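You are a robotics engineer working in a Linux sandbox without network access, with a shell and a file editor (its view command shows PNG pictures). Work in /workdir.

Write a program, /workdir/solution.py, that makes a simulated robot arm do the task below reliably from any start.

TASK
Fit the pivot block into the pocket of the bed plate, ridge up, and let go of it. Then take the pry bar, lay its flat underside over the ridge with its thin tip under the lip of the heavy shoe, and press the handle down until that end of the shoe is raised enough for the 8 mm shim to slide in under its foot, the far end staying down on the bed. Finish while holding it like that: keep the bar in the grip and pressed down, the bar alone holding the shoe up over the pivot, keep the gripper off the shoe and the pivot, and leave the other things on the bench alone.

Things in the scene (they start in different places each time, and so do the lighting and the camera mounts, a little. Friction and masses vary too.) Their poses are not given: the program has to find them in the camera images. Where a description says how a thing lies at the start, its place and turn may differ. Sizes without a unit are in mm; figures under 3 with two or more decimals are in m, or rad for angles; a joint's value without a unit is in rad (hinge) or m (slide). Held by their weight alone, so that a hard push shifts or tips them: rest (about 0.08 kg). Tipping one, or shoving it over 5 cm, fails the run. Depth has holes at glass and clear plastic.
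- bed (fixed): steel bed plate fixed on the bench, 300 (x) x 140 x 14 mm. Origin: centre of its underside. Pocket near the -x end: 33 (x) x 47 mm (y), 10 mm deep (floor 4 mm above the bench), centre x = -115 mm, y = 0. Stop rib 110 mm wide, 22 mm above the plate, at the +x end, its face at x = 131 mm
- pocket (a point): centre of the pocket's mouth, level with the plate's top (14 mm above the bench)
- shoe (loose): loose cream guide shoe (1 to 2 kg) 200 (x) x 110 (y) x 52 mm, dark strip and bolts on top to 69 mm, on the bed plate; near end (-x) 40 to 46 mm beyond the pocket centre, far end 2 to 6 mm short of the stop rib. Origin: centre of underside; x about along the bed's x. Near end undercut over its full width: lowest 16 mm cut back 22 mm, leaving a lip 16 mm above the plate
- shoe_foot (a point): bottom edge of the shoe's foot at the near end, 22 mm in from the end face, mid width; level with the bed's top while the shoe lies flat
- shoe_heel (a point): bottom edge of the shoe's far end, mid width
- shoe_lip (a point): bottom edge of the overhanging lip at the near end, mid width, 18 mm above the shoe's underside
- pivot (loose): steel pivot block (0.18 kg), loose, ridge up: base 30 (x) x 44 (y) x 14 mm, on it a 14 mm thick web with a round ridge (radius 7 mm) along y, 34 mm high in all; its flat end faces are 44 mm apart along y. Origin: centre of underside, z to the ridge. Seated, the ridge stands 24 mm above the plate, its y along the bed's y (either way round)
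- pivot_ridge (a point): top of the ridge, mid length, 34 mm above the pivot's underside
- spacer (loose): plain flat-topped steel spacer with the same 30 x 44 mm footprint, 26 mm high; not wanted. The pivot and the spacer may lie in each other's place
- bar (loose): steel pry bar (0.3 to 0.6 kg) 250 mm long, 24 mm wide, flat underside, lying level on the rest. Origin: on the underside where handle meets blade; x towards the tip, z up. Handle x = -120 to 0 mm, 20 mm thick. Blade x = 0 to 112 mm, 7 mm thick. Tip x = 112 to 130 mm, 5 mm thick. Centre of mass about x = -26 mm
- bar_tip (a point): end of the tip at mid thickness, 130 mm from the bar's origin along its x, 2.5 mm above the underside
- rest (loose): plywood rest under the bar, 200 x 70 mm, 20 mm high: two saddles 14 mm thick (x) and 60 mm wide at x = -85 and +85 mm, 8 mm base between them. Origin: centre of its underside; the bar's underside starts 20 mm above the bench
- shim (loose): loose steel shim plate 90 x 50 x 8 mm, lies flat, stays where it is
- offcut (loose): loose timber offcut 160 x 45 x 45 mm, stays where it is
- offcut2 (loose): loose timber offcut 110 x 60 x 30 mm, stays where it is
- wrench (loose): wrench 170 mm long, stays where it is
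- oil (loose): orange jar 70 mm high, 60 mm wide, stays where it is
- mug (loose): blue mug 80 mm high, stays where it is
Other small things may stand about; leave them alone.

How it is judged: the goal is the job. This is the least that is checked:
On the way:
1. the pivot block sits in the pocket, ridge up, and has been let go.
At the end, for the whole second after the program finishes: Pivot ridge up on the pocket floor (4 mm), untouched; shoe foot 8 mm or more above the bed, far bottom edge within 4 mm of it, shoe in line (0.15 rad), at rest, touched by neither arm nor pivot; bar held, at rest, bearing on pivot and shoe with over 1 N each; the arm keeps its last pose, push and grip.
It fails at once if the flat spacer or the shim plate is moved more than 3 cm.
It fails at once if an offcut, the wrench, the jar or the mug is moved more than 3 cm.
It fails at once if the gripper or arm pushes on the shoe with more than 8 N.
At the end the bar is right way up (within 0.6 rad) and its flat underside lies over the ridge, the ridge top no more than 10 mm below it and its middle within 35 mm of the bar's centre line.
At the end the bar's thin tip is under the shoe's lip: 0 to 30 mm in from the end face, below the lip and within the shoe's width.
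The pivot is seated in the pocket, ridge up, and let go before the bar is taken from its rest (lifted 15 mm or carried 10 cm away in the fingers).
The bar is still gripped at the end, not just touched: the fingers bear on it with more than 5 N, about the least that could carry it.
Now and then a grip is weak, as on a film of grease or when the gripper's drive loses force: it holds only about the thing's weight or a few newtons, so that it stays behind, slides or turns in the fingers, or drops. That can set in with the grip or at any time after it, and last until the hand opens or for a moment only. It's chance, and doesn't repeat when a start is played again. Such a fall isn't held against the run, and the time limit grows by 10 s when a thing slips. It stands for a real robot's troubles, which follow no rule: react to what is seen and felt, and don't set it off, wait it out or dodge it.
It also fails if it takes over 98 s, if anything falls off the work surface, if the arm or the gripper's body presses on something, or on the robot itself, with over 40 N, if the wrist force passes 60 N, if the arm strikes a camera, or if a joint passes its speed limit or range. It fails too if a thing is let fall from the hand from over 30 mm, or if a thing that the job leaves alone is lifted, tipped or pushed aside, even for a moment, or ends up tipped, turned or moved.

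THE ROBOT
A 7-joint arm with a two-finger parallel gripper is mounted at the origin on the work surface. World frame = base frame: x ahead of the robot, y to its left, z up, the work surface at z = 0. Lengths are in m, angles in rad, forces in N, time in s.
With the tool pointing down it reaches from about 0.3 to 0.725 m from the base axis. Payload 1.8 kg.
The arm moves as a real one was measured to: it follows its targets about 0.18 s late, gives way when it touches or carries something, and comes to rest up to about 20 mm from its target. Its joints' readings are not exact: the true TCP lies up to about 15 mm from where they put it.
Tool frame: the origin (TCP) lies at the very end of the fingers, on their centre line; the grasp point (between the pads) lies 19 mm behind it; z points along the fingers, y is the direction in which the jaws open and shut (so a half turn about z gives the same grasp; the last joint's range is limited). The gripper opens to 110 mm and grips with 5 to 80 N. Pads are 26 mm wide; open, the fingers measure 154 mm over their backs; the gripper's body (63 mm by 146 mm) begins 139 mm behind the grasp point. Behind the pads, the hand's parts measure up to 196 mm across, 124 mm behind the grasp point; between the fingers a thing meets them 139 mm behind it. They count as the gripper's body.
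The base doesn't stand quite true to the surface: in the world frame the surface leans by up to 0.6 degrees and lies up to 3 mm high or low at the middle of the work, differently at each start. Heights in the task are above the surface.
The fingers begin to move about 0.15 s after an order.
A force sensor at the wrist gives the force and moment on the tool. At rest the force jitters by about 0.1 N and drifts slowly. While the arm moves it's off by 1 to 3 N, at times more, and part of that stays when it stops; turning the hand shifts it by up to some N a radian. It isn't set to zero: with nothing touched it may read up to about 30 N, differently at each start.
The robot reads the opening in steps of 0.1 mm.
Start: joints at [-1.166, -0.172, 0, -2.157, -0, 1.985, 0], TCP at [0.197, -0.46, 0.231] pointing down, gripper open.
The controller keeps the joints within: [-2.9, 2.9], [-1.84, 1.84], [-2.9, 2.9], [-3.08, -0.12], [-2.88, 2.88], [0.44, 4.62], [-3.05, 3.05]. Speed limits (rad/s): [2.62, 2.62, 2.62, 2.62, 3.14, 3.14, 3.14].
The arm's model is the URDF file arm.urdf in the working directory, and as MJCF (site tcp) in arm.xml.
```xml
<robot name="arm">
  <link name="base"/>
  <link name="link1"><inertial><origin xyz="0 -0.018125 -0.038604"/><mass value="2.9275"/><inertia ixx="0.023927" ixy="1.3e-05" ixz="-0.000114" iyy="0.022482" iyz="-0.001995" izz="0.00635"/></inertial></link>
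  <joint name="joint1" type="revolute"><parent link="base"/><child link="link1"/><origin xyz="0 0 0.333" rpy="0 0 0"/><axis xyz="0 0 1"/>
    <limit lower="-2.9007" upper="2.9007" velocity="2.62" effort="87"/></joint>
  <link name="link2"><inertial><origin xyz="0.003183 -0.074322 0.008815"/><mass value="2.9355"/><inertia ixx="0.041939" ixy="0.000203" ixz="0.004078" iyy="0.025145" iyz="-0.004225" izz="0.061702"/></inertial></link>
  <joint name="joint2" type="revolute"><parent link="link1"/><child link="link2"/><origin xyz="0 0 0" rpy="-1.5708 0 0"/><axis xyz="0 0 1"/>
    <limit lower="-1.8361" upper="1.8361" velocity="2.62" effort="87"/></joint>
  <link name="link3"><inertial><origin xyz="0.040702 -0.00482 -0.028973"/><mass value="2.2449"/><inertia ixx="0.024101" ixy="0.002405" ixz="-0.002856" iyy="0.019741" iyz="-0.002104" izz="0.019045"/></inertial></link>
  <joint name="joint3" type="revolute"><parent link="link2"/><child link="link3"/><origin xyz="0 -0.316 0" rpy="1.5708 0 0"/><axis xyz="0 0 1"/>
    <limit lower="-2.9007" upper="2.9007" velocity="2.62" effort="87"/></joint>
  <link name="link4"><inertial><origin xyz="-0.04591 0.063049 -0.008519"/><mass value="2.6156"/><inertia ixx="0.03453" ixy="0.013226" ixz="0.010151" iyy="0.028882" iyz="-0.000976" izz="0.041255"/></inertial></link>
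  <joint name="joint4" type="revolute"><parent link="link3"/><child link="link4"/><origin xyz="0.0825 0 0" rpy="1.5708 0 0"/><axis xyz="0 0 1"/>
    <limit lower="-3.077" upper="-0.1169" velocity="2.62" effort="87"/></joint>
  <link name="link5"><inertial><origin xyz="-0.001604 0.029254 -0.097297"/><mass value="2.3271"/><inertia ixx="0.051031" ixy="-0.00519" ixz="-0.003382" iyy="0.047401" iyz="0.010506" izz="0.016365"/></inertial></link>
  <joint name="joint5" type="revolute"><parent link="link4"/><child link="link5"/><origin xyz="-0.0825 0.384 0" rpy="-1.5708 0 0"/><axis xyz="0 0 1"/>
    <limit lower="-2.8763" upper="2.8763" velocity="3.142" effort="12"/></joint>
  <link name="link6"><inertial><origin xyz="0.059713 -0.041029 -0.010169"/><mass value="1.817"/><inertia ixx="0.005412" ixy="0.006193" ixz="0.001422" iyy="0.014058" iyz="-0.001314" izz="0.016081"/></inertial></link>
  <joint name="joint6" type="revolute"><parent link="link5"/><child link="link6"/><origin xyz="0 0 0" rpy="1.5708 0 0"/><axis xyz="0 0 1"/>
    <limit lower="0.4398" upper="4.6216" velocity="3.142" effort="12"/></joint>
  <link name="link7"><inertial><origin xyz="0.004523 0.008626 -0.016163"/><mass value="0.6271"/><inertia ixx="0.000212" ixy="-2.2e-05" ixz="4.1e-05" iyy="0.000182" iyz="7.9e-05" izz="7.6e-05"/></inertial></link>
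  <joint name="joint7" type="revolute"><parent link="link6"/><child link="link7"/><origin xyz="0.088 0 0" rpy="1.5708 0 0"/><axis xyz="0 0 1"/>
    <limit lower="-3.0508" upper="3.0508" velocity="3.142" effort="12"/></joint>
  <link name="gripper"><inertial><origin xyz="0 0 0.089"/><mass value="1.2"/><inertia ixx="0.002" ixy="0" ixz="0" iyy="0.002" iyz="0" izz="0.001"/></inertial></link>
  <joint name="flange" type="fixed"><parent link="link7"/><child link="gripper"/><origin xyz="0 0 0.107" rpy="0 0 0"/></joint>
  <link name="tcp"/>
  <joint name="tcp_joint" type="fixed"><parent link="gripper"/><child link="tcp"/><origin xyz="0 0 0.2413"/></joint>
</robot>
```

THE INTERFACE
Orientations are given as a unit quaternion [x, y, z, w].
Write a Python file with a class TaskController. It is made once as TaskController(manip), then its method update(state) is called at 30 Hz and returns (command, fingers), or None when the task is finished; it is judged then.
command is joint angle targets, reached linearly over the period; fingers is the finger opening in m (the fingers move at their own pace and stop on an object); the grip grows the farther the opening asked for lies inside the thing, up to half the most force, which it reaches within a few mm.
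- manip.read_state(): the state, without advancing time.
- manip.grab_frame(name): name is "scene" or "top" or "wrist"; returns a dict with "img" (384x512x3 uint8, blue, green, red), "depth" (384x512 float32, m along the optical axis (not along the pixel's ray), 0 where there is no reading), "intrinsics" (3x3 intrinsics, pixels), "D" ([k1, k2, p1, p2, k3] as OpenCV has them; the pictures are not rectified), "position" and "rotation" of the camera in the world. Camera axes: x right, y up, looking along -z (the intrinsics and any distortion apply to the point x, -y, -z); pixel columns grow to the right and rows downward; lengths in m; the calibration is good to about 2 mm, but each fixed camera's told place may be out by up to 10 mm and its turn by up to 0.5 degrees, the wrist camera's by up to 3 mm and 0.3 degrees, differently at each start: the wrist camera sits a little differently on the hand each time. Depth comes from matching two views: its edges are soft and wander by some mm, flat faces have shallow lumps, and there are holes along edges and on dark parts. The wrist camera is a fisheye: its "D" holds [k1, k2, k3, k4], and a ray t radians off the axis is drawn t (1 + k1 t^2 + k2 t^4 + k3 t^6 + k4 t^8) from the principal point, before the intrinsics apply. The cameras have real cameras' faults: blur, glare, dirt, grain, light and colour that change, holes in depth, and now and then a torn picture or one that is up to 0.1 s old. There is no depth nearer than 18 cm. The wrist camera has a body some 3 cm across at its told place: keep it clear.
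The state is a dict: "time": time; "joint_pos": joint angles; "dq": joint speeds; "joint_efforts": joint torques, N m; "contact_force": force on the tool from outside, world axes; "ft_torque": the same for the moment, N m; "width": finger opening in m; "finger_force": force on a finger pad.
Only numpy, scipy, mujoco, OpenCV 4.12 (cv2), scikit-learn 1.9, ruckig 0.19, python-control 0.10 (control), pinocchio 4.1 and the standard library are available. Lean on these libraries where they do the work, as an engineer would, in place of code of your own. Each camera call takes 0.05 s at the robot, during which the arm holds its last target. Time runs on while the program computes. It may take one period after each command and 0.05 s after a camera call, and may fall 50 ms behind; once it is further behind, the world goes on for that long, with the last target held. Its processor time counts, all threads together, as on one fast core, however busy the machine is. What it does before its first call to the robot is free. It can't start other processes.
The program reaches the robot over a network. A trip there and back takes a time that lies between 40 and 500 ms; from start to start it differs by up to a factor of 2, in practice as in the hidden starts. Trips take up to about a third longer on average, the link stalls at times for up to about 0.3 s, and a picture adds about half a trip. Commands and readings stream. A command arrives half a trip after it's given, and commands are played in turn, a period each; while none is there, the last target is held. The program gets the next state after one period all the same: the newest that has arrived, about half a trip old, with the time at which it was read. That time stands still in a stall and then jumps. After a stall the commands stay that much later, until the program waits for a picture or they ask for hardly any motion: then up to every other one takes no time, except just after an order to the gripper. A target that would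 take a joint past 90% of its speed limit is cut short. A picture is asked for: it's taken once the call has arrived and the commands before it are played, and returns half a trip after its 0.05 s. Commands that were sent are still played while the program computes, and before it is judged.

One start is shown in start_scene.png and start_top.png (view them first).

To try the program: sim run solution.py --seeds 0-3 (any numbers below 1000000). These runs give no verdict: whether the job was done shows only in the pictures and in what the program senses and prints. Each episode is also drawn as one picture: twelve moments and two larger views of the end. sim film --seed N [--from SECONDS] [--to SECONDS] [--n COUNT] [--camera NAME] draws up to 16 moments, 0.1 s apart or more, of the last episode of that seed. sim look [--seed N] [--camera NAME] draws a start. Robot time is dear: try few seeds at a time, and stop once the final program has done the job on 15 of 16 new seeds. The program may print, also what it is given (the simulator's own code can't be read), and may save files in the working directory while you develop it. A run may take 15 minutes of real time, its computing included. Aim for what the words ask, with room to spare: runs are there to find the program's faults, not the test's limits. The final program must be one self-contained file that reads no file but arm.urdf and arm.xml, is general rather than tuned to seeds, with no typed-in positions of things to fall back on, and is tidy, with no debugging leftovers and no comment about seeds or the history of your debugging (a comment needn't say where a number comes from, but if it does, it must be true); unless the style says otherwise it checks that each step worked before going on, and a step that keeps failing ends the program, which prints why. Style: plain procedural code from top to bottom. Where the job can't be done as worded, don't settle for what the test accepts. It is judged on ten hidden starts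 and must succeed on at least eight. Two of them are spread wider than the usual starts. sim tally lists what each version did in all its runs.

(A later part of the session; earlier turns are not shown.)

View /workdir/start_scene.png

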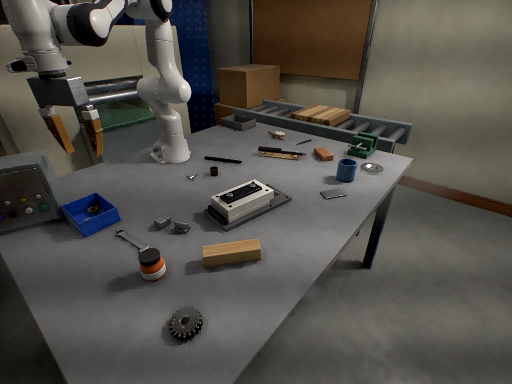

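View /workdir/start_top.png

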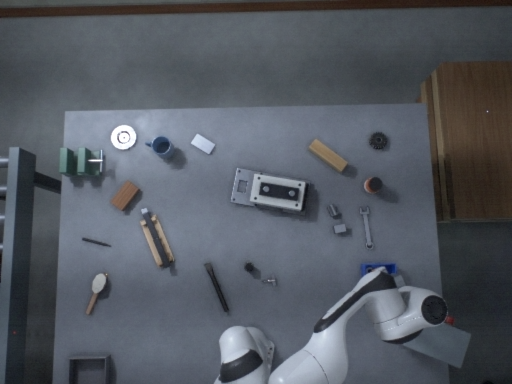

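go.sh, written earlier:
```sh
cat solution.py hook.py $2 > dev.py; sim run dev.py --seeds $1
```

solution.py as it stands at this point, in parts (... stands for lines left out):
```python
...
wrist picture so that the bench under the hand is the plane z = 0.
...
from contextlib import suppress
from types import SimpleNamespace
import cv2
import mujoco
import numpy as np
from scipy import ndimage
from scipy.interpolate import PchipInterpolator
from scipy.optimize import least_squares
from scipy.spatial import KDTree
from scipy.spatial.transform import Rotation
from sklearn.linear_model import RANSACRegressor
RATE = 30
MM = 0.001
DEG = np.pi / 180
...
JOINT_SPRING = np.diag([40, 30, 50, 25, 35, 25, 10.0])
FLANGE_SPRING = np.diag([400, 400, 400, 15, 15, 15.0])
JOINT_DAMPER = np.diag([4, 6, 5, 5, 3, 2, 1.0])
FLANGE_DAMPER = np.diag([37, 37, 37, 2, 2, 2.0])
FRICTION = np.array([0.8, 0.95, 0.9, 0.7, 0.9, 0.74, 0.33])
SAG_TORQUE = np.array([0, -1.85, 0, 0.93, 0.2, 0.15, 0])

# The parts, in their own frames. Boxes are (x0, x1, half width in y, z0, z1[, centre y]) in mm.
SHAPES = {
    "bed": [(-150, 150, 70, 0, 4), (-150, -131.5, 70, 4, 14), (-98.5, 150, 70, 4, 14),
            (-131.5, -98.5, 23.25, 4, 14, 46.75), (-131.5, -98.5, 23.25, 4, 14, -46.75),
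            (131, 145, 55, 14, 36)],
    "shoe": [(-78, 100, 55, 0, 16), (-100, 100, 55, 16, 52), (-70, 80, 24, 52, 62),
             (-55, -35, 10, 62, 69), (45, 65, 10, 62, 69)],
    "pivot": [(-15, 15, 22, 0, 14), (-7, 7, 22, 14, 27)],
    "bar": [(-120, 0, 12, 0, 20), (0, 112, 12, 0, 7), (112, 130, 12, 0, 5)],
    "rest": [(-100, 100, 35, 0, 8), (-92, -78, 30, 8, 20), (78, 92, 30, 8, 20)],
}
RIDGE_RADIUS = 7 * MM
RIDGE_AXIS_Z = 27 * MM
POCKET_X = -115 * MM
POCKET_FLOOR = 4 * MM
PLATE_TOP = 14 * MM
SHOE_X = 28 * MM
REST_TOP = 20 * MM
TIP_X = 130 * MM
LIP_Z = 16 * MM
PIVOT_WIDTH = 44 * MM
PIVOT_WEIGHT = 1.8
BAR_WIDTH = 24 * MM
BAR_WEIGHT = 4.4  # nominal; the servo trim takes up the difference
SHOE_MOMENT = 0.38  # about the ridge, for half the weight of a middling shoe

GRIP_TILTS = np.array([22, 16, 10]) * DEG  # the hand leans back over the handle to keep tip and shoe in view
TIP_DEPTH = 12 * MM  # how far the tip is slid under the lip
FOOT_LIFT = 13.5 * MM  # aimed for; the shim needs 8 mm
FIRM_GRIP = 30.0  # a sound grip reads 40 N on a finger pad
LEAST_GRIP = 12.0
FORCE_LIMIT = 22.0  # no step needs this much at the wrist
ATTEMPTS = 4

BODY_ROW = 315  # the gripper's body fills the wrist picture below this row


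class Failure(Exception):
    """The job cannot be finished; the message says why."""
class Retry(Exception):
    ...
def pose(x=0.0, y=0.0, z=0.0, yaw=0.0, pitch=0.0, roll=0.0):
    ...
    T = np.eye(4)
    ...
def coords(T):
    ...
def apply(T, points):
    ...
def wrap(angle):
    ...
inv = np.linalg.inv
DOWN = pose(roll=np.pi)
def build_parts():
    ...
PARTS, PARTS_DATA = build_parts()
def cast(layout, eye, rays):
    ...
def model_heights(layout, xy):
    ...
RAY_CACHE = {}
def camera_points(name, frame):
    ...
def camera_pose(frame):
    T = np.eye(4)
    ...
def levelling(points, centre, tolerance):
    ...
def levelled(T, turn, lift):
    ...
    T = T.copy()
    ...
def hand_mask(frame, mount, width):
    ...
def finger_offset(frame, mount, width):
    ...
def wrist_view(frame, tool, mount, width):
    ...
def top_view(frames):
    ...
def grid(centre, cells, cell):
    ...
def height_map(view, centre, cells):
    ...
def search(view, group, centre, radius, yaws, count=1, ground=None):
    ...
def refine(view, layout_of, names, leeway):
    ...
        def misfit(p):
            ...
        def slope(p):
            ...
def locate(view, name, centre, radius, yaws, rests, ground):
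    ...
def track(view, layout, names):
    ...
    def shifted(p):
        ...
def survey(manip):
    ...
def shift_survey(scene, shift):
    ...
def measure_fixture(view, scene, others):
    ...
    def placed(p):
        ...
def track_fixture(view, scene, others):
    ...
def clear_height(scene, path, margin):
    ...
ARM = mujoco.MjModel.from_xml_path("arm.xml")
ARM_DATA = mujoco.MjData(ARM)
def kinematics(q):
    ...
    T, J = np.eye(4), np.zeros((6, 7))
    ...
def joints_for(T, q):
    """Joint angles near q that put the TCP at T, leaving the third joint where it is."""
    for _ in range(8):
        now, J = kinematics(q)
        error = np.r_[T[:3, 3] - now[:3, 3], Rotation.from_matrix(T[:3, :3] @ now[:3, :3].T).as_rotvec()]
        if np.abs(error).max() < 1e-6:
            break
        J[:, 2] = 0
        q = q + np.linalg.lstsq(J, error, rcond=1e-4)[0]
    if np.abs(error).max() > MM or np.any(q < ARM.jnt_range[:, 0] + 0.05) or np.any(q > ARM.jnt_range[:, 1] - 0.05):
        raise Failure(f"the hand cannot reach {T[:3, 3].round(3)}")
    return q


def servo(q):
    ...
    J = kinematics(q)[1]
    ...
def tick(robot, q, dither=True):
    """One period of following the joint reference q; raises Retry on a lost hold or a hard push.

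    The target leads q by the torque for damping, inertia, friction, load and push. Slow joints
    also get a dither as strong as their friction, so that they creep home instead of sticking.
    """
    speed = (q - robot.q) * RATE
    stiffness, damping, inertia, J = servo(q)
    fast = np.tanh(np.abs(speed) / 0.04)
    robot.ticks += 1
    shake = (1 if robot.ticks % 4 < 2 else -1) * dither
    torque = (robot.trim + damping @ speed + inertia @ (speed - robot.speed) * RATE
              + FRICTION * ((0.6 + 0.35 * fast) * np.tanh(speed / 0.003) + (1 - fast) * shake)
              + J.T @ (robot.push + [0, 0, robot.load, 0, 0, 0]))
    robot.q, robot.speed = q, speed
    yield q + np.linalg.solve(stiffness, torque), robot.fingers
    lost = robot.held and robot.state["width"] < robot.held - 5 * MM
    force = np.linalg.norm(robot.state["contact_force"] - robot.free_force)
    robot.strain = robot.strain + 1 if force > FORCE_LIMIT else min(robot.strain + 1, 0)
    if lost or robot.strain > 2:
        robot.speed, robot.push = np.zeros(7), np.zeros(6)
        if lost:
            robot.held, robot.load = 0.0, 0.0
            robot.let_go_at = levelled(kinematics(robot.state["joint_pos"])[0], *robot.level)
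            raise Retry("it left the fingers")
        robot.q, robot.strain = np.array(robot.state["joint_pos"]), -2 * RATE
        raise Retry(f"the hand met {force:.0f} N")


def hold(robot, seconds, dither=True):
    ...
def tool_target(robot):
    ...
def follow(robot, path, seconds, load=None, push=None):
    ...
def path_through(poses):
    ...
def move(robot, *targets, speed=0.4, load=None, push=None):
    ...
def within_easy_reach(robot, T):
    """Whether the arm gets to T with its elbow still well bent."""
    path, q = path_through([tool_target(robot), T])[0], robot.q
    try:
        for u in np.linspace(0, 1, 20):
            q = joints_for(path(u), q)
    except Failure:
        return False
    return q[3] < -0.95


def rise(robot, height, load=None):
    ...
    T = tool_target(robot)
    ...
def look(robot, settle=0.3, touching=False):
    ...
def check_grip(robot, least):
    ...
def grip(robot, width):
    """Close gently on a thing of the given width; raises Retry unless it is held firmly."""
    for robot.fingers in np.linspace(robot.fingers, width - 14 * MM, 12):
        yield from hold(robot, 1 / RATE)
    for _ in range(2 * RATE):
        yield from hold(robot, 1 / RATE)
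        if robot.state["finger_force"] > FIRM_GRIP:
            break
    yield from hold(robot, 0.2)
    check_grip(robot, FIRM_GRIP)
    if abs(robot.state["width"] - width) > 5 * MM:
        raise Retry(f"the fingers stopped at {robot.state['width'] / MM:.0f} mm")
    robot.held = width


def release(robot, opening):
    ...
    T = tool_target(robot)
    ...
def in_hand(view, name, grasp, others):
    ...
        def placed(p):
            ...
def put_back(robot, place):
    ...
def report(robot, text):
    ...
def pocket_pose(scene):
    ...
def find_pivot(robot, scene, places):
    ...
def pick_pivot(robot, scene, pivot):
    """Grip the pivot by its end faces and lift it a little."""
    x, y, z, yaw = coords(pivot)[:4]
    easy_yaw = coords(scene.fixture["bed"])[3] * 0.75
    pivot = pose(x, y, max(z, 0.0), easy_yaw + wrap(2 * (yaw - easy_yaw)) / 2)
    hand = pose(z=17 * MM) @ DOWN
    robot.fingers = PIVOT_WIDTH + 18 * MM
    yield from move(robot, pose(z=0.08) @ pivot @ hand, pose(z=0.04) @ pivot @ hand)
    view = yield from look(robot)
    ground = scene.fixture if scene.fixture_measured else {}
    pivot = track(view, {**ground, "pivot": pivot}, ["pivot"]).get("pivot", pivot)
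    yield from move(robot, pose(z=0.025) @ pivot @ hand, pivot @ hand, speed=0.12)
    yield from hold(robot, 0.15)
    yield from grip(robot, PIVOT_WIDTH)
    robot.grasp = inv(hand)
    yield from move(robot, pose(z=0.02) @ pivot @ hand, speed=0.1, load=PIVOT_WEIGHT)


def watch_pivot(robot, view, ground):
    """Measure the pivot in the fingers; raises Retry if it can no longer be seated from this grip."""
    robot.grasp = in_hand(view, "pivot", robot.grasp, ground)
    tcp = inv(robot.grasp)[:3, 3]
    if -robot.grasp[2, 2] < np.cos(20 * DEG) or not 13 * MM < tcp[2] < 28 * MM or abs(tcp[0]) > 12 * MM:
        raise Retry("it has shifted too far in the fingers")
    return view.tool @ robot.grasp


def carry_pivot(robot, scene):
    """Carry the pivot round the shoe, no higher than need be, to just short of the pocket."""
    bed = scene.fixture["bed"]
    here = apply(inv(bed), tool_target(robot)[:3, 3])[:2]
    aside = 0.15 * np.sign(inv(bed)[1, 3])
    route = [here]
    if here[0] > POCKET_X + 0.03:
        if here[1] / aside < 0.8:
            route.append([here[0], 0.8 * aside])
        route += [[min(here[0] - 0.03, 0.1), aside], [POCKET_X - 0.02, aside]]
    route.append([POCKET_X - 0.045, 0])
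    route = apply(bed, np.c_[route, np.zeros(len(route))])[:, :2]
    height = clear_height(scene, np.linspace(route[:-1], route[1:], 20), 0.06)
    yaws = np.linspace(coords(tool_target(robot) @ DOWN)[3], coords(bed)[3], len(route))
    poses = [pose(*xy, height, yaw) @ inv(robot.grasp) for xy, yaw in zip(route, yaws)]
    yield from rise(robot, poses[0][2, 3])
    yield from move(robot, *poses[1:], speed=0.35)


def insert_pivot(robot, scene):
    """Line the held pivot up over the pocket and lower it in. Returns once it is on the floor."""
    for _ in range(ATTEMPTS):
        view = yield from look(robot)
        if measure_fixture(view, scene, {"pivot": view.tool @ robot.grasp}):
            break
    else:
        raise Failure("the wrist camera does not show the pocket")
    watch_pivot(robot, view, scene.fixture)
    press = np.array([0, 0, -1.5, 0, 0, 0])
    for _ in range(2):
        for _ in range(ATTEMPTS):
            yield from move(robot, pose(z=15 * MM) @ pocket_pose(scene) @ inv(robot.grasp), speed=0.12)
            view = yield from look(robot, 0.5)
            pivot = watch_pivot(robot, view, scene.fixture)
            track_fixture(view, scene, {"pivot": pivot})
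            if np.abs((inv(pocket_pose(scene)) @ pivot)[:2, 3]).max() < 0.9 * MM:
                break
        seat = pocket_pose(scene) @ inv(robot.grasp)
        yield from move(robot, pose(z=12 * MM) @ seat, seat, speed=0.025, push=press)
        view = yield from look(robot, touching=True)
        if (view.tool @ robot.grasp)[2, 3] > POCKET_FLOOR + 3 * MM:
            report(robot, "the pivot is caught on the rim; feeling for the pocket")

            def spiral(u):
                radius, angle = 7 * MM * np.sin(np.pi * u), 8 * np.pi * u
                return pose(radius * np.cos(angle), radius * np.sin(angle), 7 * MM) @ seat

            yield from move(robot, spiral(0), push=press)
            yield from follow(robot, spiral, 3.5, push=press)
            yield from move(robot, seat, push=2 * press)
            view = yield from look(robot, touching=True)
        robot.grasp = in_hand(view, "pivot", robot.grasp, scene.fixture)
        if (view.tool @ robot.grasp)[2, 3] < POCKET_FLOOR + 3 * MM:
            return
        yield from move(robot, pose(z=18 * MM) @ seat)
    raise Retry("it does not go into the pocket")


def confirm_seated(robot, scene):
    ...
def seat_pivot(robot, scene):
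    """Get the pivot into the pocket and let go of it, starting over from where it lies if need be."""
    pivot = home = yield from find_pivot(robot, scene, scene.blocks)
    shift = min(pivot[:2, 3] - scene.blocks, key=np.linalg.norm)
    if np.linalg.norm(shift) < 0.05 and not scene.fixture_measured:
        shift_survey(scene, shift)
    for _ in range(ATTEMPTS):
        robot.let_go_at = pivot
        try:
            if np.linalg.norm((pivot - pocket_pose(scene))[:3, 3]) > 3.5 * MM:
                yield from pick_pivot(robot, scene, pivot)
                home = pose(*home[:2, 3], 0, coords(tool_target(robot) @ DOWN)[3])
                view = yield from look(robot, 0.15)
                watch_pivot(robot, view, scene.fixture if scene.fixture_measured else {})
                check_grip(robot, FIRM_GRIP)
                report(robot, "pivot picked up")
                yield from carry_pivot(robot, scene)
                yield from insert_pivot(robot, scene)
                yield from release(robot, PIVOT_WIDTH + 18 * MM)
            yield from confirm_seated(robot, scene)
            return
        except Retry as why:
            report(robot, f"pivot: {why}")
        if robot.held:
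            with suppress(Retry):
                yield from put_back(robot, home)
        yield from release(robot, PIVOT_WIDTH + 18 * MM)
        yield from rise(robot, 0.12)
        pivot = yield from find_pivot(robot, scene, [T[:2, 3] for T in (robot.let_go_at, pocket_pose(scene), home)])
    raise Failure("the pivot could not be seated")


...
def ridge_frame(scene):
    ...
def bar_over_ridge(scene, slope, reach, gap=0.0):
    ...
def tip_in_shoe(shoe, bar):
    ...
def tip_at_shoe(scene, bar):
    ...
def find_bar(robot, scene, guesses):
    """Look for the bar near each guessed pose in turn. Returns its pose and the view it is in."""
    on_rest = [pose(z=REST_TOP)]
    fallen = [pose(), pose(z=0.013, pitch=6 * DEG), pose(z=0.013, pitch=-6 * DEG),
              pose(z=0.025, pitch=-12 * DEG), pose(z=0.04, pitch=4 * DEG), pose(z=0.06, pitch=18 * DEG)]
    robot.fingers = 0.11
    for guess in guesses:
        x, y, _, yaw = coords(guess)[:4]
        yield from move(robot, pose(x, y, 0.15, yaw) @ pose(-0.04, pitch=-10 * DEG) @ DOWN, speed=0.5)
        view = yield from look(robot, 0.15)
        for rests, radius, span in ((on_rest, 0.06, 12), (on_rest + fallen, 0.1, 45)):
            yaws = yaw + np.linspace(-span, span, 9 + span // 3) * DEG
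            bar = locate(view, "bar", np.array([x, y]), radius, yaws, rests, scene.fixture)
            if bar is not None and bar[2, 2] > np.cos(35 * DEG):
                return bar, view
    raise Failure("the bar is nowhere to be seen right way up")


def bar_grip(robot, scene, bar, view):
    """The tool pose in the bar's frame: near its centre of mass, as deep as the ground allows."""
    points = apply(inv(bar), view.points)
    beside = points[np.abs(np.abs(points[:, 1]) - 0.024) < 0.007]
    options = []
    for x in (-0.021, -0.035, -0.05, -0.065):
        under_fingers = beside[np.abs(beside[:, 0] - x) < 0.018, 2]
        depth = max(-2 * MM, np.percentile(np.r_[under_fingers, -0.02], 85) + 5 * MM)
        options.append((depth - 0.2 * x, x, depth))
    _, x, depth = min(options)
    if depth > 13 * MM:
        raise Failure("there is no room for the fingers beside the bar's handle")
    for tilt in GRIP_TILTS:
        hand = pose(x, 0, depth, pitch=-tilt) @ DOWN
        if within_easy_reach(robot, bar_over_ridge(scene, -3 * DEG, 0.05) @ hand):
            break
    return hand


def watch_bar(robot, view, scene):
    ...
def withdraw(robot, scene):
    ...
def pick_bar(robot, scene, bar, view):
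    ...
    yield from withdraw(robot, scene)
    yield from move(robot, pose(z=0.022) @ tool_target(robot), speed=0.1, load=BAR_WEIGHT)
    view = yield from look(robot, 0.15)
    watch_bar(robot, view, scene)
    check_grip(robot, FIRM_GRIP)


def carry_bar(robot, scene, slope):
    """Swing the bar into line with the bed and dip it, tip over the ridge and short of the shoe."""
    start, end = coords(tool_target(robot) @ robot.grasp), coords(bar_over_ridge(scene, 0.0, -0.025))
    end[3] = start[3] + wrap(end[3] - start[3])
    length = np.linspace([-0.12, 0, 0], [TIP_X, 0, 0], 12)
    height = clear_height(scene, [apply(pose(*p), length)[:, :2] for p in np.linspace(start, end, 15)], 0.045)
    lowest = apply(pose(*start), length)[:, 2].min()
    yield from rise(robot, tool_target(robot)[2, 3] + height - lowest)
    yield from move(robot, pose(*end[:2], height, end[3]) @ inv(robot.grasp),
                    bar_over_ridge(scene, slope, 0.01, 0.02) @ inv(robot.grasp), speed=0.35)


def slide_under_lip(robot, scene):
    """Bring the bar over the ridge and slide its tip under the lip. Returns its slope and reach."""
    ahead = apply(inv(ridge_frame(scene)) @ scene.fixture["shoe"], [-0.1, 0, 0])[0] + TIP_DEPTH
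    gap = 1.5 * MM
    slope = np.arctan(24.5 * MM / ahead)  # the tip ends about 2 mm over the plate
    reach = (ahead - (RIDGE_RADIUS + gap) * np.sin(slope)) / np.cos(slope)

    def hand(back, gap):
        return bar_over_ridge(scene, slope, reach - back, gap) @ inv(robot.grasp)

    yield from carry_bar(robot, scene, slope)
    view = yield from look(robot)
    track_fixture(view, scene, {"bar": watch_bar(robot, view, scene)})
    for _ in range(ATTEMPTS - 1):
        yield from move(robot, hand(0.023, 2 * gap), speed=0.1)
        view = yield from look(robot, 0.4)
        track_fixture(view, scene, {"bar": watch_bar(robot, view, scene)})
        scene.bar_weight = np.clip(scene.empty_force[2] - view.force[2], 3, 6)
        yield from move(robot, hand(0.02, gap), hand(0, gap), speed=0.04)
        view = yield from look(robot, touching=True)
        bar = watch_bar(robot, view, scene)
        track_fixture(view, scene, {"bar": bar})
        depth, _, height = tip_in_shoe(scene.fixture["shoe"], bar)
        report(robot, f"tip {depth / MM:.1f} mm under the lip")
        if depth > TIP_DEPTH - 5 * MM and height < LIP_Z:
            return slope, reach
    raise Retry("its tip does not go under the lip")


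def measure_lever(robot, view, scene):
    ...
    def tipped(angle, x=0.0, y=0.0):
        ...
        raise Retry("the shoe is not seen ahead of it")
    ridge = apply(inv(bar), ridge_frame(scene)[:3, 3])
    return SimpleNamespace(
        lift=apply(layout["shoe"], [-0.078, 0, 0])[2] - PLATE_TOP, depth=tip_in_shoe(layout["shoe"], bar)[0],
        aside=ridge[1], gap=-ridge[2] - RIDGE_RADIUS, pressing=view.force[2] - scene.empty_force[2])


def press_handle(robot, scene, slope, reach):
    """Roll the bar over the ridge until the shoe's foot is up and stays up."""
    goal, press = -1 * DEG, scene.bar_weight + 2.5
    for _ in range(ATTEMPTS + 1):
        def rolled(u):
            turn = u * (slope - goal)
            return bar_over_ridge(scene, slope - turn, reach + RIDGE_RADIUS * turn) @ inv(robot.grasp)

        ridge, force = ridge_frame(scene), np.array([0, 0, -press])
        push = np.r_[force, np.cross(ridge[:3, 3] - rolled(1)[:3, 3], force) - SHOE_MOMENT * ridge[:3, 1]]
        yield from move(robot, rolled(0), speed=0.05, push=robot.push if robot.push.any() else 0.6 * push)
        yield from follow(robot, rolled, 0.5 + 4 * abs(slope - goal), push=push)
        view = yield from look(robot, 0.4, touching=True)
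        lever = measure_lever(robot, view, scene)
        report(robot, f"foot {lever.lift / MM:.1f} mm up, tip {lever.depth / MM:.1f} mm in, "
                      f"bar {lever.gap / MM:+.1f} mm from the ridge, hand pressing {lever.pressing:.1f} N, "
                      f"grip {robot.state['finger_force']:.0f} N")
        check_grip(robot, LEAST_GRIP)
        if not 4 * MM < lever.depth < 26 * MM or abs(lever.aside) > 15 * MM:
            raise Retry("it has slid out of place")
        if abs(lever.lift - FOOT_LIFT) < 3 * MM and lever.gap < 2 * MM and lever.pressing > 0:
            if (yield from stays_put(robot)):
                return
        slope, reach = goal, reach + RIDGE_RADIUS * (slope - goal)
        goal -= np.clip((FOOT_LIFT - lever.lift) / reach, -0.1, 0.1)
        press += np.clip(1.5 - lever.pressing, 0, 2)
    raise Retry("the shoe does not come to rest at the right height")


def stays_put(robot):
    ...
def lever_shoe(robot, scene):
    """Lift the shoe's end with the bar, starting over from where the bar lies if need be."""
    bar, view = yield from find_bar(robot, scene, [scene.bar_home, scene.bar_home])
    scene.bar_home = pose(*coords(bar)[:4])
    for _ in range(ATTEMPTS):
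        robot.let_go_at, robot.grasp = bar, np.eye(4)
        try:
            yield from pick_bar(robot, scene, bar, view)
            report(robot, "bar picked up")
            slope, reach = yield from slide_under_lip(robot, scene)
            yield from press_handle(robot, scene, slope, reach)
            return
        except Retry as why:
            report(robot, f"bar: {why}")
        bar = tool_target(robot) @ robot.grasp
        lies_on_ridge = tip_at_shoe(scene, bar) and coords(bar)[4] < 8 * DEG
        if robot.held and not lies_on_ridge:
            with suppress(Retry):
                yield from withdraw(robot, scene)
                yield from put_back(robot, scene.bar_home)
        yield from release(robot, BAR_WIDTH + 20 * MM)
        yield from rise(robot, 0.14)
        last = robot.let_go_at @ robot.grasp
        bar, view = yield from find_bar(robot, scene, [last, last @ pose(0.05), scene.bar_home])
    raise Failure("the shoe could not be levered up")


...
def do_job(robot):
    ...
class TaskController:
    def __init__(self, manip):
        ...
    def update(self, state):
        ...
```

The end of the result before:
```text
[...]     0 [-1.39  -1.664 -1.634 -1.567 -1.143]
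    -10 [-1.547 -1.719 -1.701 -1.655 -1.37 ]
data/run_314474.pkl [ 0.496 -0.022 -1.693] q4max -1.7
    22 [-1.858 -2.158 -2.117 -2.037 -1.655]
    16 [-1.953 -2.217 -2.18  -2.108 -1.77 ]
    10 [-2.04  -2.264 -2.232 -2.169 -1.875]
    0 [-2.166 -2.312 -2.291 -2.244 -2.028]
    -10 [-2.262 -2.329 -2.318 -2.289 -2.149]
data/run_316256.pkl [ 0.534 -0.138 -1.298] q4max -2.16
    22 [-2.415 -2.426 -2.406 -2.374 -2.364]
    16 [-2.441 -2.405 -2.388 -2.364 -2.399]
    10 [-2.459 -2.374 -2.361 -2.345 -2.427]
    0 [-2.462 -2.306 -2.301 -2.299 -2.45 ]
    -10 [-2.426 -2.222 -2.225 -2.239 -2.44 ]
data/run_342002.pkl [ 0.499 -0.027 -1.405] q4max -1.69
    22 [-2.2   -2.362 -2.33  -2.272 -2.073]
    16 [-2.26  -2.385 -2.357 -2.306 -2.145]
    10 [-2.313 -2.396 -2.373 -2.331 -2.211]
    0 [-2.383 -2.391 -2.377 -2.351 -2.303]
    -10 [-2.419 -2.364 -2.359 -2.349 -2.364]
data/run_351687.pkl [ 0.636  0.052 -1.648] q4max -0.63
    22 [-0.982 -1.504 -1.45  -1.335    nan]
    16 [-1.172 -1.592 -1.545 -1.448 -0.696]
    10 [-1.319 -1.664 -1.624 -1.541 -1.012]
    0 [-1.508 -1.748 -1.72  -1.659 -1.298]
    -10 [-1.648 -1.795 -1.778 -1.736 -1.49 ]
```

```bash
cd /workdir; cat > ed.py <<'E'
s=open('solution.py').read()
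def rep(a,b):
    global s
    assert s.count(a)==1,a
    s=s.replace(a,b)
def between(a,b,new):
    global s
    i=s.index(a); j=s.index(b,i); s=s[:i]+new+s[j:]
def save(): open('solution.py','w').write(s)
E
python - <<'E'
exec(open('ed.py').read())
between('def carry_bar','def slide_under_lip','''def carry_bar(robot, scene, slope):
    """Swing the bar into line with the bed and dip it, tip over the ridge and short of the shoe."""
    start, end = tool_target(robot), bar_over_ridge(scene, slope, -0.025) @ inv(robot.grasp)
    path, length = path_through([start, end])[0], np.linspace([-0.12, 0, 0], [TIP_X, 0, 0], 12)
    swept = np.array([apply(path(u) @ robot.grasp, length) for u in np.linspace(0, 1, 15)])
    height = clear_height(scene, swept[..., :2], 0.045)
    yield from rise(robot, start[2, 3] + height - swept[0, :, 2].min())
    yield from move(robot, pose(z=height - swept[-1, :, 2].min()) @ end,
                    bar_over_ridge(scene, slope, 0.01, 0.02) @ inv(robot.grasp), speed=0.35)


''')
rep("np.array([22, 16, 10]) * DEG","np.array([22, 16, 10, 4]) * DEG")
rep("return q[3] < -0.95","return q[3] < EASY_ELBOW")
rep('''    if np.abs(error).max() > MM or np.any(q < ARM.jnt_range[:, 0] + 0.05) or np.any(q > ARM.jnt_range[:, 1] - 0.05):
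''','''    margin = np.minimum(q - ARM.jnt_range[:, 0], ARM.jnt_range[:, 1] - q).min()
    if np.abs(error).max() > MM or margin < 0.05 or q[3] > STRAIGHT_ELBOW:
''')
rep("\n# The parts, in their own","EASY_ELBOW, STRAIGHT_ELBOW = -1.15, -0.65  # joint 4; the arm is at full stretch at -0.47\n\n# The parts, in their own")
rep("pose(x, y, 0.15, yaw) @ pose(-0.04, pitch=-10 * DEG) @ DOWN","pose(x, y, 0.14, yaw) @ pose(-0.02) @ DOWN")
rep("        if within_easy_reach(robot, bar_over_ridge(scene, -3 * DEG, 0.05) @ hand):","        if all(within_easy_reach(robot, T @ hand) for T in (bar, bar_over_ridge(scene, -2 * DEG, 0.055))):")
rep("TIP_DEPTH = 12 * MM","TIP_DEPTH = 11 * MM")
rep("TIP_DEPTH - 5 * MM and","TIP_DEPTH - 4 * MM and")
save()
E
cat > fault.py <<'E'

# ---- development fault injection only
exec(open('faults.txt').read())
_TC2=TaskController
class TaskController(_TC2):
    n=0;t0=None;on=0;k=0
    def update(s,st):
        r=_TC2.update(s,st)
        if r is None: return r
        fl=FAULTS.get(int(_TOP[0]['position'][0]*1e6),[])
        if s.k>=len(fl): return r
        fn,delay,inside,dur=fl[s.k]
        g=s.job;names=[]
        while g is not None: names.append(g.gi_code.co_name); g=g.gi_yieldfrom
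        if fn in names: s.n+=1
        if s.n>delay*30:
            if s.on==0: print('   ** FAULT',fl[s.k],st['time'],names); s.w=s.robot.held
            s.on+=1
            if s.on>dur*30 or r[1]>s.w: s.k+=1;s.n=0;s.on=0
            else: return r[0],s.w-inside*1e-3
        return r
E
cat > faults.txt <<'E'
FAULTS={314052:[], 351687:[('carry_bar',1.6,-4,.4)], 290010:[('carry_pivot',2.0,-4,.4),('press_handle',1.8,-4,.5)], 342002:[('insert_pivot',1.2,-4,.4),('slide_under_lip',4.5,-4,.5)]}
E
sh go.sh 2,6,7,8 fault.py > o.txt; grep -v "fit \[" o.txt | grep -v "look "
```

```text
seed 2: ran (40.14 s, 4.05 s of it while the program computed)
  peaks (forces smoothed over 0.04 s; joint_speed as a share of its limit): {'wrist_N': 7.59, 'joint_speed': 0.57}
  printed:
      8.0 s  pivot picked up
     20.3 s  pivot seated and let go, +0.1 mm from the pocket's floor
     26.8 s  bar picked up
     34.0 s  tip 12.5 mm under the lip
     37.5 s  foot 15.1 mm up, tip 18.3 mm in, bar -0.2 mm from the ridge, hand pressing 2.0 N, grip 40 N
     38.7 s  done: the bar holds the shoe up
    data/run_314052.pkl
seed 6: ran (41.77 s, 3.72 s of it while the program computed)
  peaks (forces smoothed over 0.04 s; joint_speed as a share of its limit): {'wrist_N': 3.9, 'joint_speed': 0.5}
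  printed:
      7.6 s  pivot picked up
     19.2 s  pivot: it left the fingers
     25.2 s  pivot: the fingers stopped at 38 mm
     31.2 s  pivot: the fingers stopped at 37 mm
     37.3 s  pivot: the fingers stopped at 37 mm
     39.8 s  giving up: the pivot could not be seated
    data/run_351687.pkl
seed 7: ran (33.11 s, 1.55 s of it while the program computed)
  peaks (forces smoothed over 0.04 s; joint_speed as a share of its limit): {'wrist_N': 4.76, 'joint_speed': 0.59}
  printed:
      7.6 s  pivot picked up
       ** FAULT ('carry_pivot', 2.0, -4, 0.4) 9.6667 ['do_job', 'seat_pivot', 'carry_pivot', 'move', 'follow', 'tick']
     10.4 s  pivot: it left the fingers
     16.8 s  pivot: the grip is only 28 N
     22.9 s  pivot: the fingers stopped at 39 mm
     29.1 s  pivot: the fingers stopped at 39 mm
     31.6 s  giving up: the pivot could not be seated
    data/run_290010.pkl
seed 8: ran (52.86 s, 4.64 s of it while the program computed)
  peaks (forces smoothed over 0.04 s; joint_speed as a share of its limit): {'wrist_N': 6.33, 'joint_speed': 0.55}
  printed:
      8.6 s  pivot picked up
       ** FAULT ('insert_pivot', 1.2, -4, 0.4) 15.0417 ['do_job', 'seat_pivot', 'insert_pivot', 'look', 'hold', 'tick']
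     15.8 s  pivot: it has shifted too far in the fingers
     19.6 s  pivot seated and let go, -0.2 mm from the pocket's floor
     26.8 s  bar picked up
       ** FAULT ('slide_under_lip', 4.5, -4, 0.5) 32.3333 ['do_job', 'lever_shoe', 'slide_under_lip', 'move', 'follow', 'tick']
     33.2 s  bar: it left the fingers
     40.2 s  bar picked up
     46.6 s  tip 12.1 mm under the lip
     50.4 s  foot 14.5 mm up, tip 16.1 mm in, bar -0.2 mm from the ridge, hand pressing 0.6 N, grip 40 N
     51.4 s  done: the bar holds the shoe up
    data/run_342002.pkl
seed 2 drawn, picture: /workdir/pics/film_16_2.png
seed 6 drawn, picture: /workdir/pics/film_16_6.png
seed 7 drawn, picture: /workdir/pics/film_16_7.png
seed 8 drawn, picture: /workdir/pics/film_16_8.png
4 run
```

```bash
cd /workdir; sed -n '/^seed 6: ran/,/^seed 8: ran/p' o.txt; grep -A12 "FAULT ('insert" o.txt
```

View /workdir/pics/film_16_6.png

```text
seed 6: ran (41.77 s, 3.72 s of it while the program computed)
  peaks (forces smoothed over 0.04 s; joint_speed as a share of its limit): {'wrist_N': 3.9, 'joint_speed': 0.5}
  printed:
          look 0 t=3.1 referr [0.1 0.6 0.3] F [-3.9  9.3  1.4] ff 0 w 110.0
             fit ['pivot'] 0.79 [-1.4 -0.4 -0.5] [ 4.  -0.2  0.5]
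          look 1 t=5.2 referr [-0.7 -0.1 -0.4] F [-4.   9.4  1.1] ff 0 w 62.0
             fit ['pivot'] 0.87 [-0.4  0.1  0. ] [-0.2  0.   0. ]
          look 2 t=7.6 referr [ 0.8  0.5 -0.3] F [-4.   9.5 -0.8] ff 34 w 39.2
             fit ['pivot'] 0.86 [ 0. -0. -0.] [-0. -0. -0.]
      7.6 s  pivot picked up
          look 3 t=12.6 referr [-1.2 -0.9  0.1] F [-3.8  9.6 -0.4] ff 34 w 39.2
             fit ['bed', 'shoe'] 0.94 [-1.1 -2.3  0. ] [-1.4  0.   0. ]
             fit ['pivot'] 0.88 [-0.2 -0.   0.1] [ 0.   0.2 -0. ]
          look 4 t=14.5 referr [ 2.4 -0.5 -1.9] F [-4.1 10.3 -0.6] ff 34 w 39.2
             fit ['pivot'] 0.89 [-0.  -0.  -0.1] [ 0.   0.1 -0. ]
             fit ['bed', 'shoe'] 0.92 [-0.2 -0.6  0. ] [-0.1  0.   0. ]
          look 5 t=15.7 referr [ 0.1 -0.8 -0.2] F [-3.6  9.8 -0.4] ff 34 w 39.2
             fit ['pivot'] 0.89 [ 0.2 -0.   0.5] [ 0.  -0.2 -0. ]
             fit ['bed', 'shoe'] 0.91 [-0. -0.  0.] [-0.  0.  0.]
          look 6 t=16.9 referr [0.1 0.5 0.5] F [-3.8  9.7 -0.3] ff 34 w 39.2
             fit ['pivot'] 0.87 [-0.2  0.  -0.1] [0.  0.8 0. ]
             fit ['bed', 'shoe'] 0.92 [ 0.4 -0.2  0. ] [0. 0. 0.]
          look 7 t=18.2 referr [-0.8 -0.5  0. ] F [-3.9  9.8 -0.7] ff 34 w 39.2
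             fit ['pivot'] 0.88 [-0.  0. -0.] [-0.  0. -0.]
             fit ['bed', 'shoe'] 0.92 [-0.5  0.3  0. ] [0.1 0.  0. ]
     19.2 s  pivot: it left the fingers
          look 8 t=21.5 referr [-1.2  1.4  1.8] F [-3.7  9.9  1.8] ff 0 w 110.0
             fit ['bed', 'shoe'] 0.87 [-1.7 -1.5  0. ] [-0.1  0.   0. ]
             fit ['pivot'] 0.89 [-5.5  1.  -5.6] [-4.3 19.6 -0.5]
          look 9 t=23.5 referr [ 0.5 -1.9 -0.7] F [-3.8  9.6  1.5] ff 0 w 62.0
             fit ['pivot'] 0.48 [-7.2 -0.5 -0. ] [-2.5  0.   0. ]
     25.2 s  pivot: the fingers stopped at 38 mm
          look 10 t=27.4 referr [-1.   2.   0.8] F [-3.5 10.1  1.3] ff 0 w 110.0
             fit ['bed', 'shoe'] 0.87 [ 0.6 -0.6  0. ] [-0.2  0.   0. ]
             fit ['pivot'] 0.92 [-4.6  1.5 -5.4] [-4.6 21.5  1.5]
          look 11 t=29.4 referr [ 0.8 -2.1 -0.8] F [-3.8  9.6  1.3] ff 0 w 62.0
             fit ['pivot'] 0.49 [-8.2  0.1  0. ] [1.4 0.  0. ]
     31.2 s  pivot: the fingers stopped at 37 mm
          look 12 t=33.4 referr [-0.9  1.9  0.7] F [-4.2  9.5  1.1] ff 0 w 110.0
             fit ['bed', 'shoe'] 0.87 [-1.  -2.1  0. ] [-0.2  0.   0. ]
             fit ['pivot'] 0.90 [-5.6  0.9 -5.5] [-4.3 20.9  0.1]
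          look 13 t=35.4 referr [ 0.8 -2.1 -0.7] F [-3.8 10.   1. ] ff 0 w 62.0
             fit ['pivot'] 0.48 [-7.5 -0.6  0. ] [-1.  0.  0.]
     37.3 s  pivot: the fingers stopped at 37 mm
          look 14 t=39.8 referr [-0.9  1.9  0.7] F [-3.6  9.7  1.1] ff 0 w 110.0
             fit ['bed', 'shoe'] 0.87 [-0.2  0.1  0. ] [0.2 0.  0. ]
             fit ['pivot'] 0.83 [-1.  -0.9  3.2] [-5.1  1.7 -1.7]
     39.8 s  giving up: the pivot could not be seated
    data/run_351687.pkl
seed 7: ran (33.11 s, 1.55 s of it while the program computed)
  peaks (forces smoothed over 0.04 s; joint_speed as a share of its limit): {'wrist_N': 4.76, 'joint_speed': 0.59}
  printed:
          look 0 t=2.9 referr [-0.2  0.7  0.3] F [ 2.2 -6.8  0.9] ff 0 w 110.0
             fit ['pivot'] 0.76 [-0.8 -0.4 -0. ] [ 0.8  0.  -0. ]
          look 1 t=5.1 referr [-0.5 -0.   0. ] F [ 1.8 -7.4  1. ] ff 0 w 62.0
             fit ['pivot'] 0.81 [-1.9  0.2  0. ] [-1.2  0.   0. ]
          look 2 t=7.6 referr [0.6 0.5 0.1] F [ 2.2 -6.8 -1.2] ff 40 w 41.3
             fit ['pivot'] 0.83 [-0.8 -0.   0.8] [0.  1.3 0. ]
      7.6 s  pivot picked up
       ** FAULT ('carry_pivot', 2.0, -4, 0.4) 9.6667 ['do_job', 'seat_pivot', 'carry_pivot', 'move', 'follow', 'tick']
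     10.4 s  pivot: it left the fingers
          look 3 t=12.7 referr [-0.7 -1.6  1.1] F [ 2.3 -6.7  0.8] ff 0 w 110.0
             fit ['pivot'] 0.79 [0.1 0.8 0.1] [1.8 1.2 2.2]
          look 4 t=15.1 referr [0.8 0.6 0. ] F [ 2.1 -7.3  0.7] ff 0 w 62.0
             fit ['pivot'] 0.82 [1.4 0.2 0. ] [-1.5  0.   0. ]
     16.8 s  pivot: the grip is only 28 N
          look 5 t=19.3 referr [-0.8 -0.7 -0.1] F [ 2.4 -7.4  0.6] ff 0 w 110.0
             fit ['pivot'] 0.78 [ 0.  -1.6  0.5] [ 3.9 -0.7 -1.4]
          look 6 t=21.1 referr [ 0.5 -0.5 -0.4] F [ 1.8 -7.3  0.8] ff 0 w 62.0
             fit ['pivot'] 0.80 [-1.3 -0.5  0. ] [-1.6  0.   0. ]
     22.9 s  pivot: the fingers stopped at 39 mm
          look 7 t=25.4 referr [-0.6  0.   0.2] F [ 2.4 -7.3  1. ] ff 0 w 110.0
             fit ['pivot'] 0.76 [-0.4 -0.3  0.3] [ 2.7 -0.5 -1.3]
          look 8 t=27.4 referr [ 0.6 -0.5 -0.3] F [ 2.1 -7.3  0.8] ff 0 w 62.0
             fit ['pivot'] 0.81 [-1.8 -0.6  0. ] [-1.  0.  0.]
     29.1 s  pivot: the fingers stopped at 39 mm
          look 9 t=31.6 referr [-0.6 -0.   0.3] F [ 1.9 -7.5  0.6] ff 0 w 110.0
             fit ['pivot'] 0.77 [-0.2  0.5  0.3] [ 3.3  0.3 -0.5]
     31.6 s  giving up: the pivot could not be seated
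    data/run_290010.pkl
seed 8: ran (52.86 s, 4.64 s of it while the program computed)
       ** FAULT ('insert_pivot', 1.2, -4, 0.4) 15.0417 ['do_job', 'seat_pivot', 'insert_pivot', 'look', 'hold', 'tick']
          look 4 t=15.8 referr [ 2.4 -0.7  1.5] F [-0.1  0.6  6. ] ff 0 w 47.5
             fit ['pivot'] 0.86 [  0.5   0.  -17.2] [ 0.1 -0.2  0. ]
     15.8 s  pivot: it has shifted too far in the fingers
          look 5 t=18.0 referr [-1.1  0.8 -1.9] F [-0.3  0.4  6.3] ff 0 w 110.0
             fit ['bed', 'shoe'] 0.87 [ 1.4 -0.9  0. ] [-0.5  0.   0. ]
             fit ['pivot'] 0.81 [-0.6  1.9  3.9] [-3.6 -0.7  1.2]
          look 6 t=19.6 referr [-0.3 -1.7 -1.8] F [-0.1  0.8  6.6] ff 0 w 110.0
             fit ['bed', 'shoe'] 0.92 [ 1.7 -0.   0. ] [0.4 0.  0. ]
             fit ['pivot'] 0.81 [ 1.5  0.6 -0.2] [ 1.1 -1.4 -1. ]
     19.6 s  pivot seated and let go, -0.2 mm from the pocket's floor
          look 7 t=22.3 referr [ 0.1 -0.2  0.8] F [-0.   0.6  6.3] ff 0 w 110.0
             fit ['bar'] 0.83 [-2.4  1.   0.3] [-0.3 -0.1  8.8]
```

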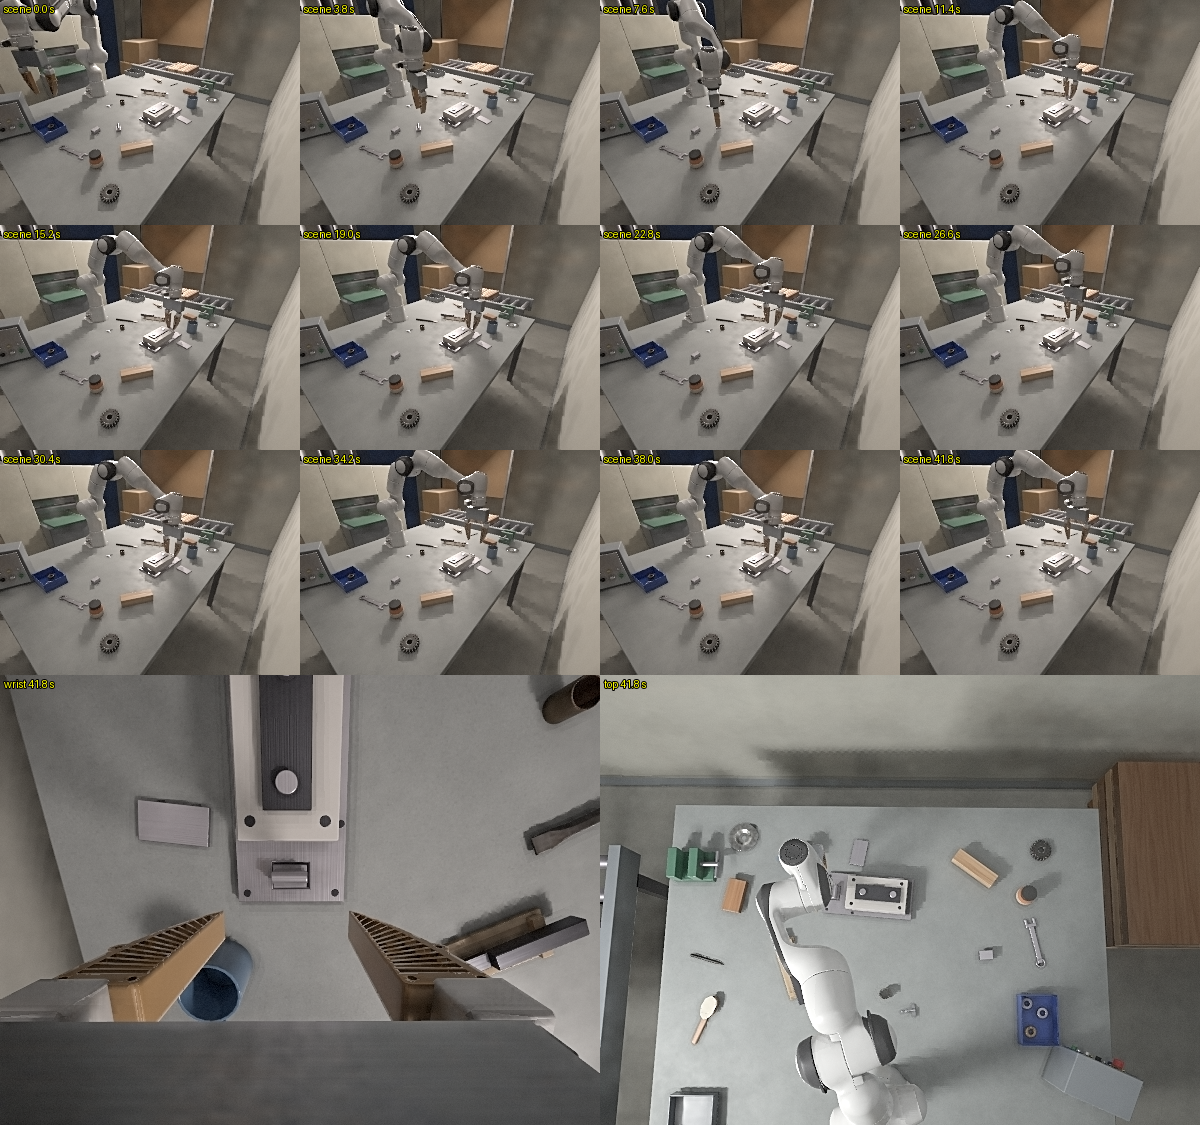

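```bash
cd /workdir; python - <<'E'
exec(open('ed.py').read())
rep('robot.state["width"] < robot.held - 5 * MM','robot.state["width"] < robot.held - PAD_GIVE')
rep("width - 14 * MM, 12)","width - 2 * PAD_GIVE, 14)")
rep('- width) > 5 * MM','- width) > PAD_GIVE')
rep("LEAST_GRIP = 12.0\n","LEAST_GRIP = 12.0\nPAD_GIVE = 12 * MM  # the soft pads close less than this far into what they hold\n")
between('    x, y, z, yaw = coords(pivot)[:4]\n    easy_yaw','    robot.fingers = PIVOT_WIDTH + 18','''    if abs(wrap(coords(pivot)[3] - 0.75 * coords(scene.fixture["bed"])[3])) > np.pi / 2:
        pivot = pivot @ pose(yaw=np.pi)
    _, _, _, _, pitch, roll = coords(pivot)
    hand = pose(z=24 * MM, pitch=-pitch / 2, roll=-roll) @ pose(z=-8 * MM) @ DOWN
''')
rep("not 13 * MM < tcp[2] < 28 * MM","not 11 * MM < tcp[2] < 28 * MM")
save()
E
sed -i 's/351687:\[/351687:[("insert_pivot",3.0,-4,.4),/; s/342002:\[.*\]}/342002:[("carry_pivot",3.0,-4,.4),("carry_bar",1.2,-4,.4)], 314474:[("carry_pivot",1.0,0.3,9),("slide_under_lip",3.5,.8,30)]}/' faults.txt; cat faults.txt
sh go.sh 5,6,7,8 fault.py > o.txt; grep -v "fit \[" o.txt | grep -v "look "
```

```text
FAULTS={314052:[], 351687:[("insert_pivot",3.0,-4,.4),('carry_bar',1.6,-4,.4)], 290010:[('carry_pivot',2.0,-4,.4),('press_handle',1.8,-4,.5)], 342002:[("carry_pivot",3.0,-4,.4),("carry_bar",1.2,-4,.4)], 314474:[("carry_pivot",1.0,0.3,9),("slide_under_lip",3.5,.8,30)]}
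seed 5: ran (61.69 s, 5.92 s of it while the program computed)
  peaks (forces smoothed over 0.04 s; joint_speed as a share of its limit): {'wrist_N': 6.32, 'joint_speed': 0.64}
  printed:
      9.6 s  pivot picked up
       ** FAULT ('carry_pivot', 1.0, 0.3, 9) 10.7417 ['do_job', 'seat_pivot', 'carry_pivot', 'move', 'follow', 'tick']
     22.2 s  pivot seated and let go, -0.2 mm from the pocket's floor
     29.2 s  bar picked up
       ** FAULT ('slide_under_lip', 3.5, 0.8, 30) 33.375 ['do_job', 'lever_shoe', 'slide_under_lip', 'look', 'hold', 'tick']
     35.9 s  tip 12.7 mm under the lip
     39.6 s  foot 14.1 mm up, tip 15.4 mm in, bar -0.5 mm from the ridge, hand pressing 1.6 N, grip 7 N
     39.6 s  bar: the grip is only 7 N
     49.4 s  bar picked up
     55.6 s  tip 13.2 mm under the lip
     59.3 s  foot 14.3 mm up, tip 16.6 mm in, bar -0.4 mm from the ridge, hand pressing 1.9 N, grip 40 N
     60.3 s  done: the bar holds the shoe up
    data/run_314474.pkl
seed 6: ran (79.84 s, 5.03 s of it while the program computed)
  peaks (forces smoothed over 0.04 s; joint_speed as a share of its limit): {'wrist_N': 7.57, 'joint_speed': 0.5}
  printed:
      7.7 s  pivot picked up
       ** FAULT ('insert_pivot', 3.0, -4, 0.4) 16.3 ['do_job', 'seat_pivot', 'insert_pivot', 'move', 'follow', 'tick']
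     17.6 s  the pivot is caught on the rim; feeling for the pocket
     27.1 s  pivot: it has shifted too far in the fingers
     40.3 s  pivot picked up
     52.3 s  pivot seated and let go, -0.0 mm from the pocket's floor
     59.2 s  bar picked up
       ** FAULT ('carry_bar', 1.6, -4, 0.4) 60.95 ['do_job', 'lever_shoe', 'slide_under_lip', 'carry_bar', 'move', 'follow', 'tick']
     61.7 s  bar: it left the fingers
     67.8 s  bar picked up
     73.9 s  tip 12.1 mm under the lip
     77.4 s  foot 15.8 mm up, tip 17.4 mm in, bar -0.4 mm from the ridge, hand pressing 1.2 N, grip 40 N
     78.4 s  done: the bar holds the shoe up
    data/run_351687.pkl
seed 7: ran (58.31 s, 4.69 s of it while the program computed)
  peaks (forces smoothed over 0.04 s; joint_speed as a share of its limit): {'wrist_N': 9.53, 'joint_speed': 0.59}
  printed:
      7.8 s  pivot picked up
       ** FAULT ('carry_pivot', 2.0, -4, 0.4) 9.8583 ['do_job', 'seat_pivot', 'carry_pivot', 'move', 'follow', 'tick']
     10.7 s  pivot: it left the fingers
     17.7 s  pivot picked up
     26.6 s  the pivot is caught on the rim; feeling for the pocket
     33.2 s  pivot seated and let go, +0.2 mm from the pocket's floor
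     39.7 s  bar picked up
     46.4 s  tip 13.3 mm under the lip
       ** FAULT ('press_handle', 1.8, -4, 0.5) 48.425 ['do_job', 'lever_shoe', 'press_handle', 'follow', 'tick']
     50.0 s  foot 22.6 mm up, tip 15.0 mm in, bar -0.4 mm from the ridge, hand pressing 0.4 N, grip 40 N
     53.7 s  foot 9.9 mm up, tip 14.8 mm in, bar -0.6 mm from the ridge, hand pressing 1.2 N, grip 40 N
     55.9 s  foot 13.5 mm up, tip 14.4 mm in, bar -0.4 mm from the ridge, hand pressing 1.6 N, grip 40 N
     56.9 s  done: the bar holds the shoe up
    data/run_290010.pkl
seed 8: ran (58.99 s, 9.76 s of it while the program computed)
  peaks (forces smoothed over 0.04 s; joint_speed as a share of its limit): {'wrist_N': 19.01, 'joint_speed': 0.68}
  printed:
      8.6 s  pivot picked up
       ** FAULT ('carry_pivot', 3.0, -4, 0.4) 11.675 ['do_job', 'seat_pivot', 'carry_pivot', 'move', 'follow', 'tick']
     12.6 s  pivot: it left the fingers
     19.9 s  pivot picked up
     28.0 s  pivot seated and let go, -0.0 mm from the pocket's floor
     34.6 s  bar picked up
       ** FAULT ('carry_bar', 1.2, -4, 0.4) 35.8667 ['do_job', 'lever_shoe', 'slide_under_lip', 'carry_bar', 'move', 'follow', 'tick']
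     36.7 s  bar: it left the fingers
     52.8 s  bar: the grip is only 3 N
     56.0 s  giving up: there is no room for the fingers beside the bar's handle
    data/run_342002.pkl
seed 5 drawn, picture: /workdir/pics/film_20_5.png
seed 6 drawn, picture: /workdir/pics/film_20_6.png
seed 7 drawn, picture: /workdir/pics/film_20_7.png
seed 8 drawn, picture: /workdir/pics/film_20_8.png
4 run
```

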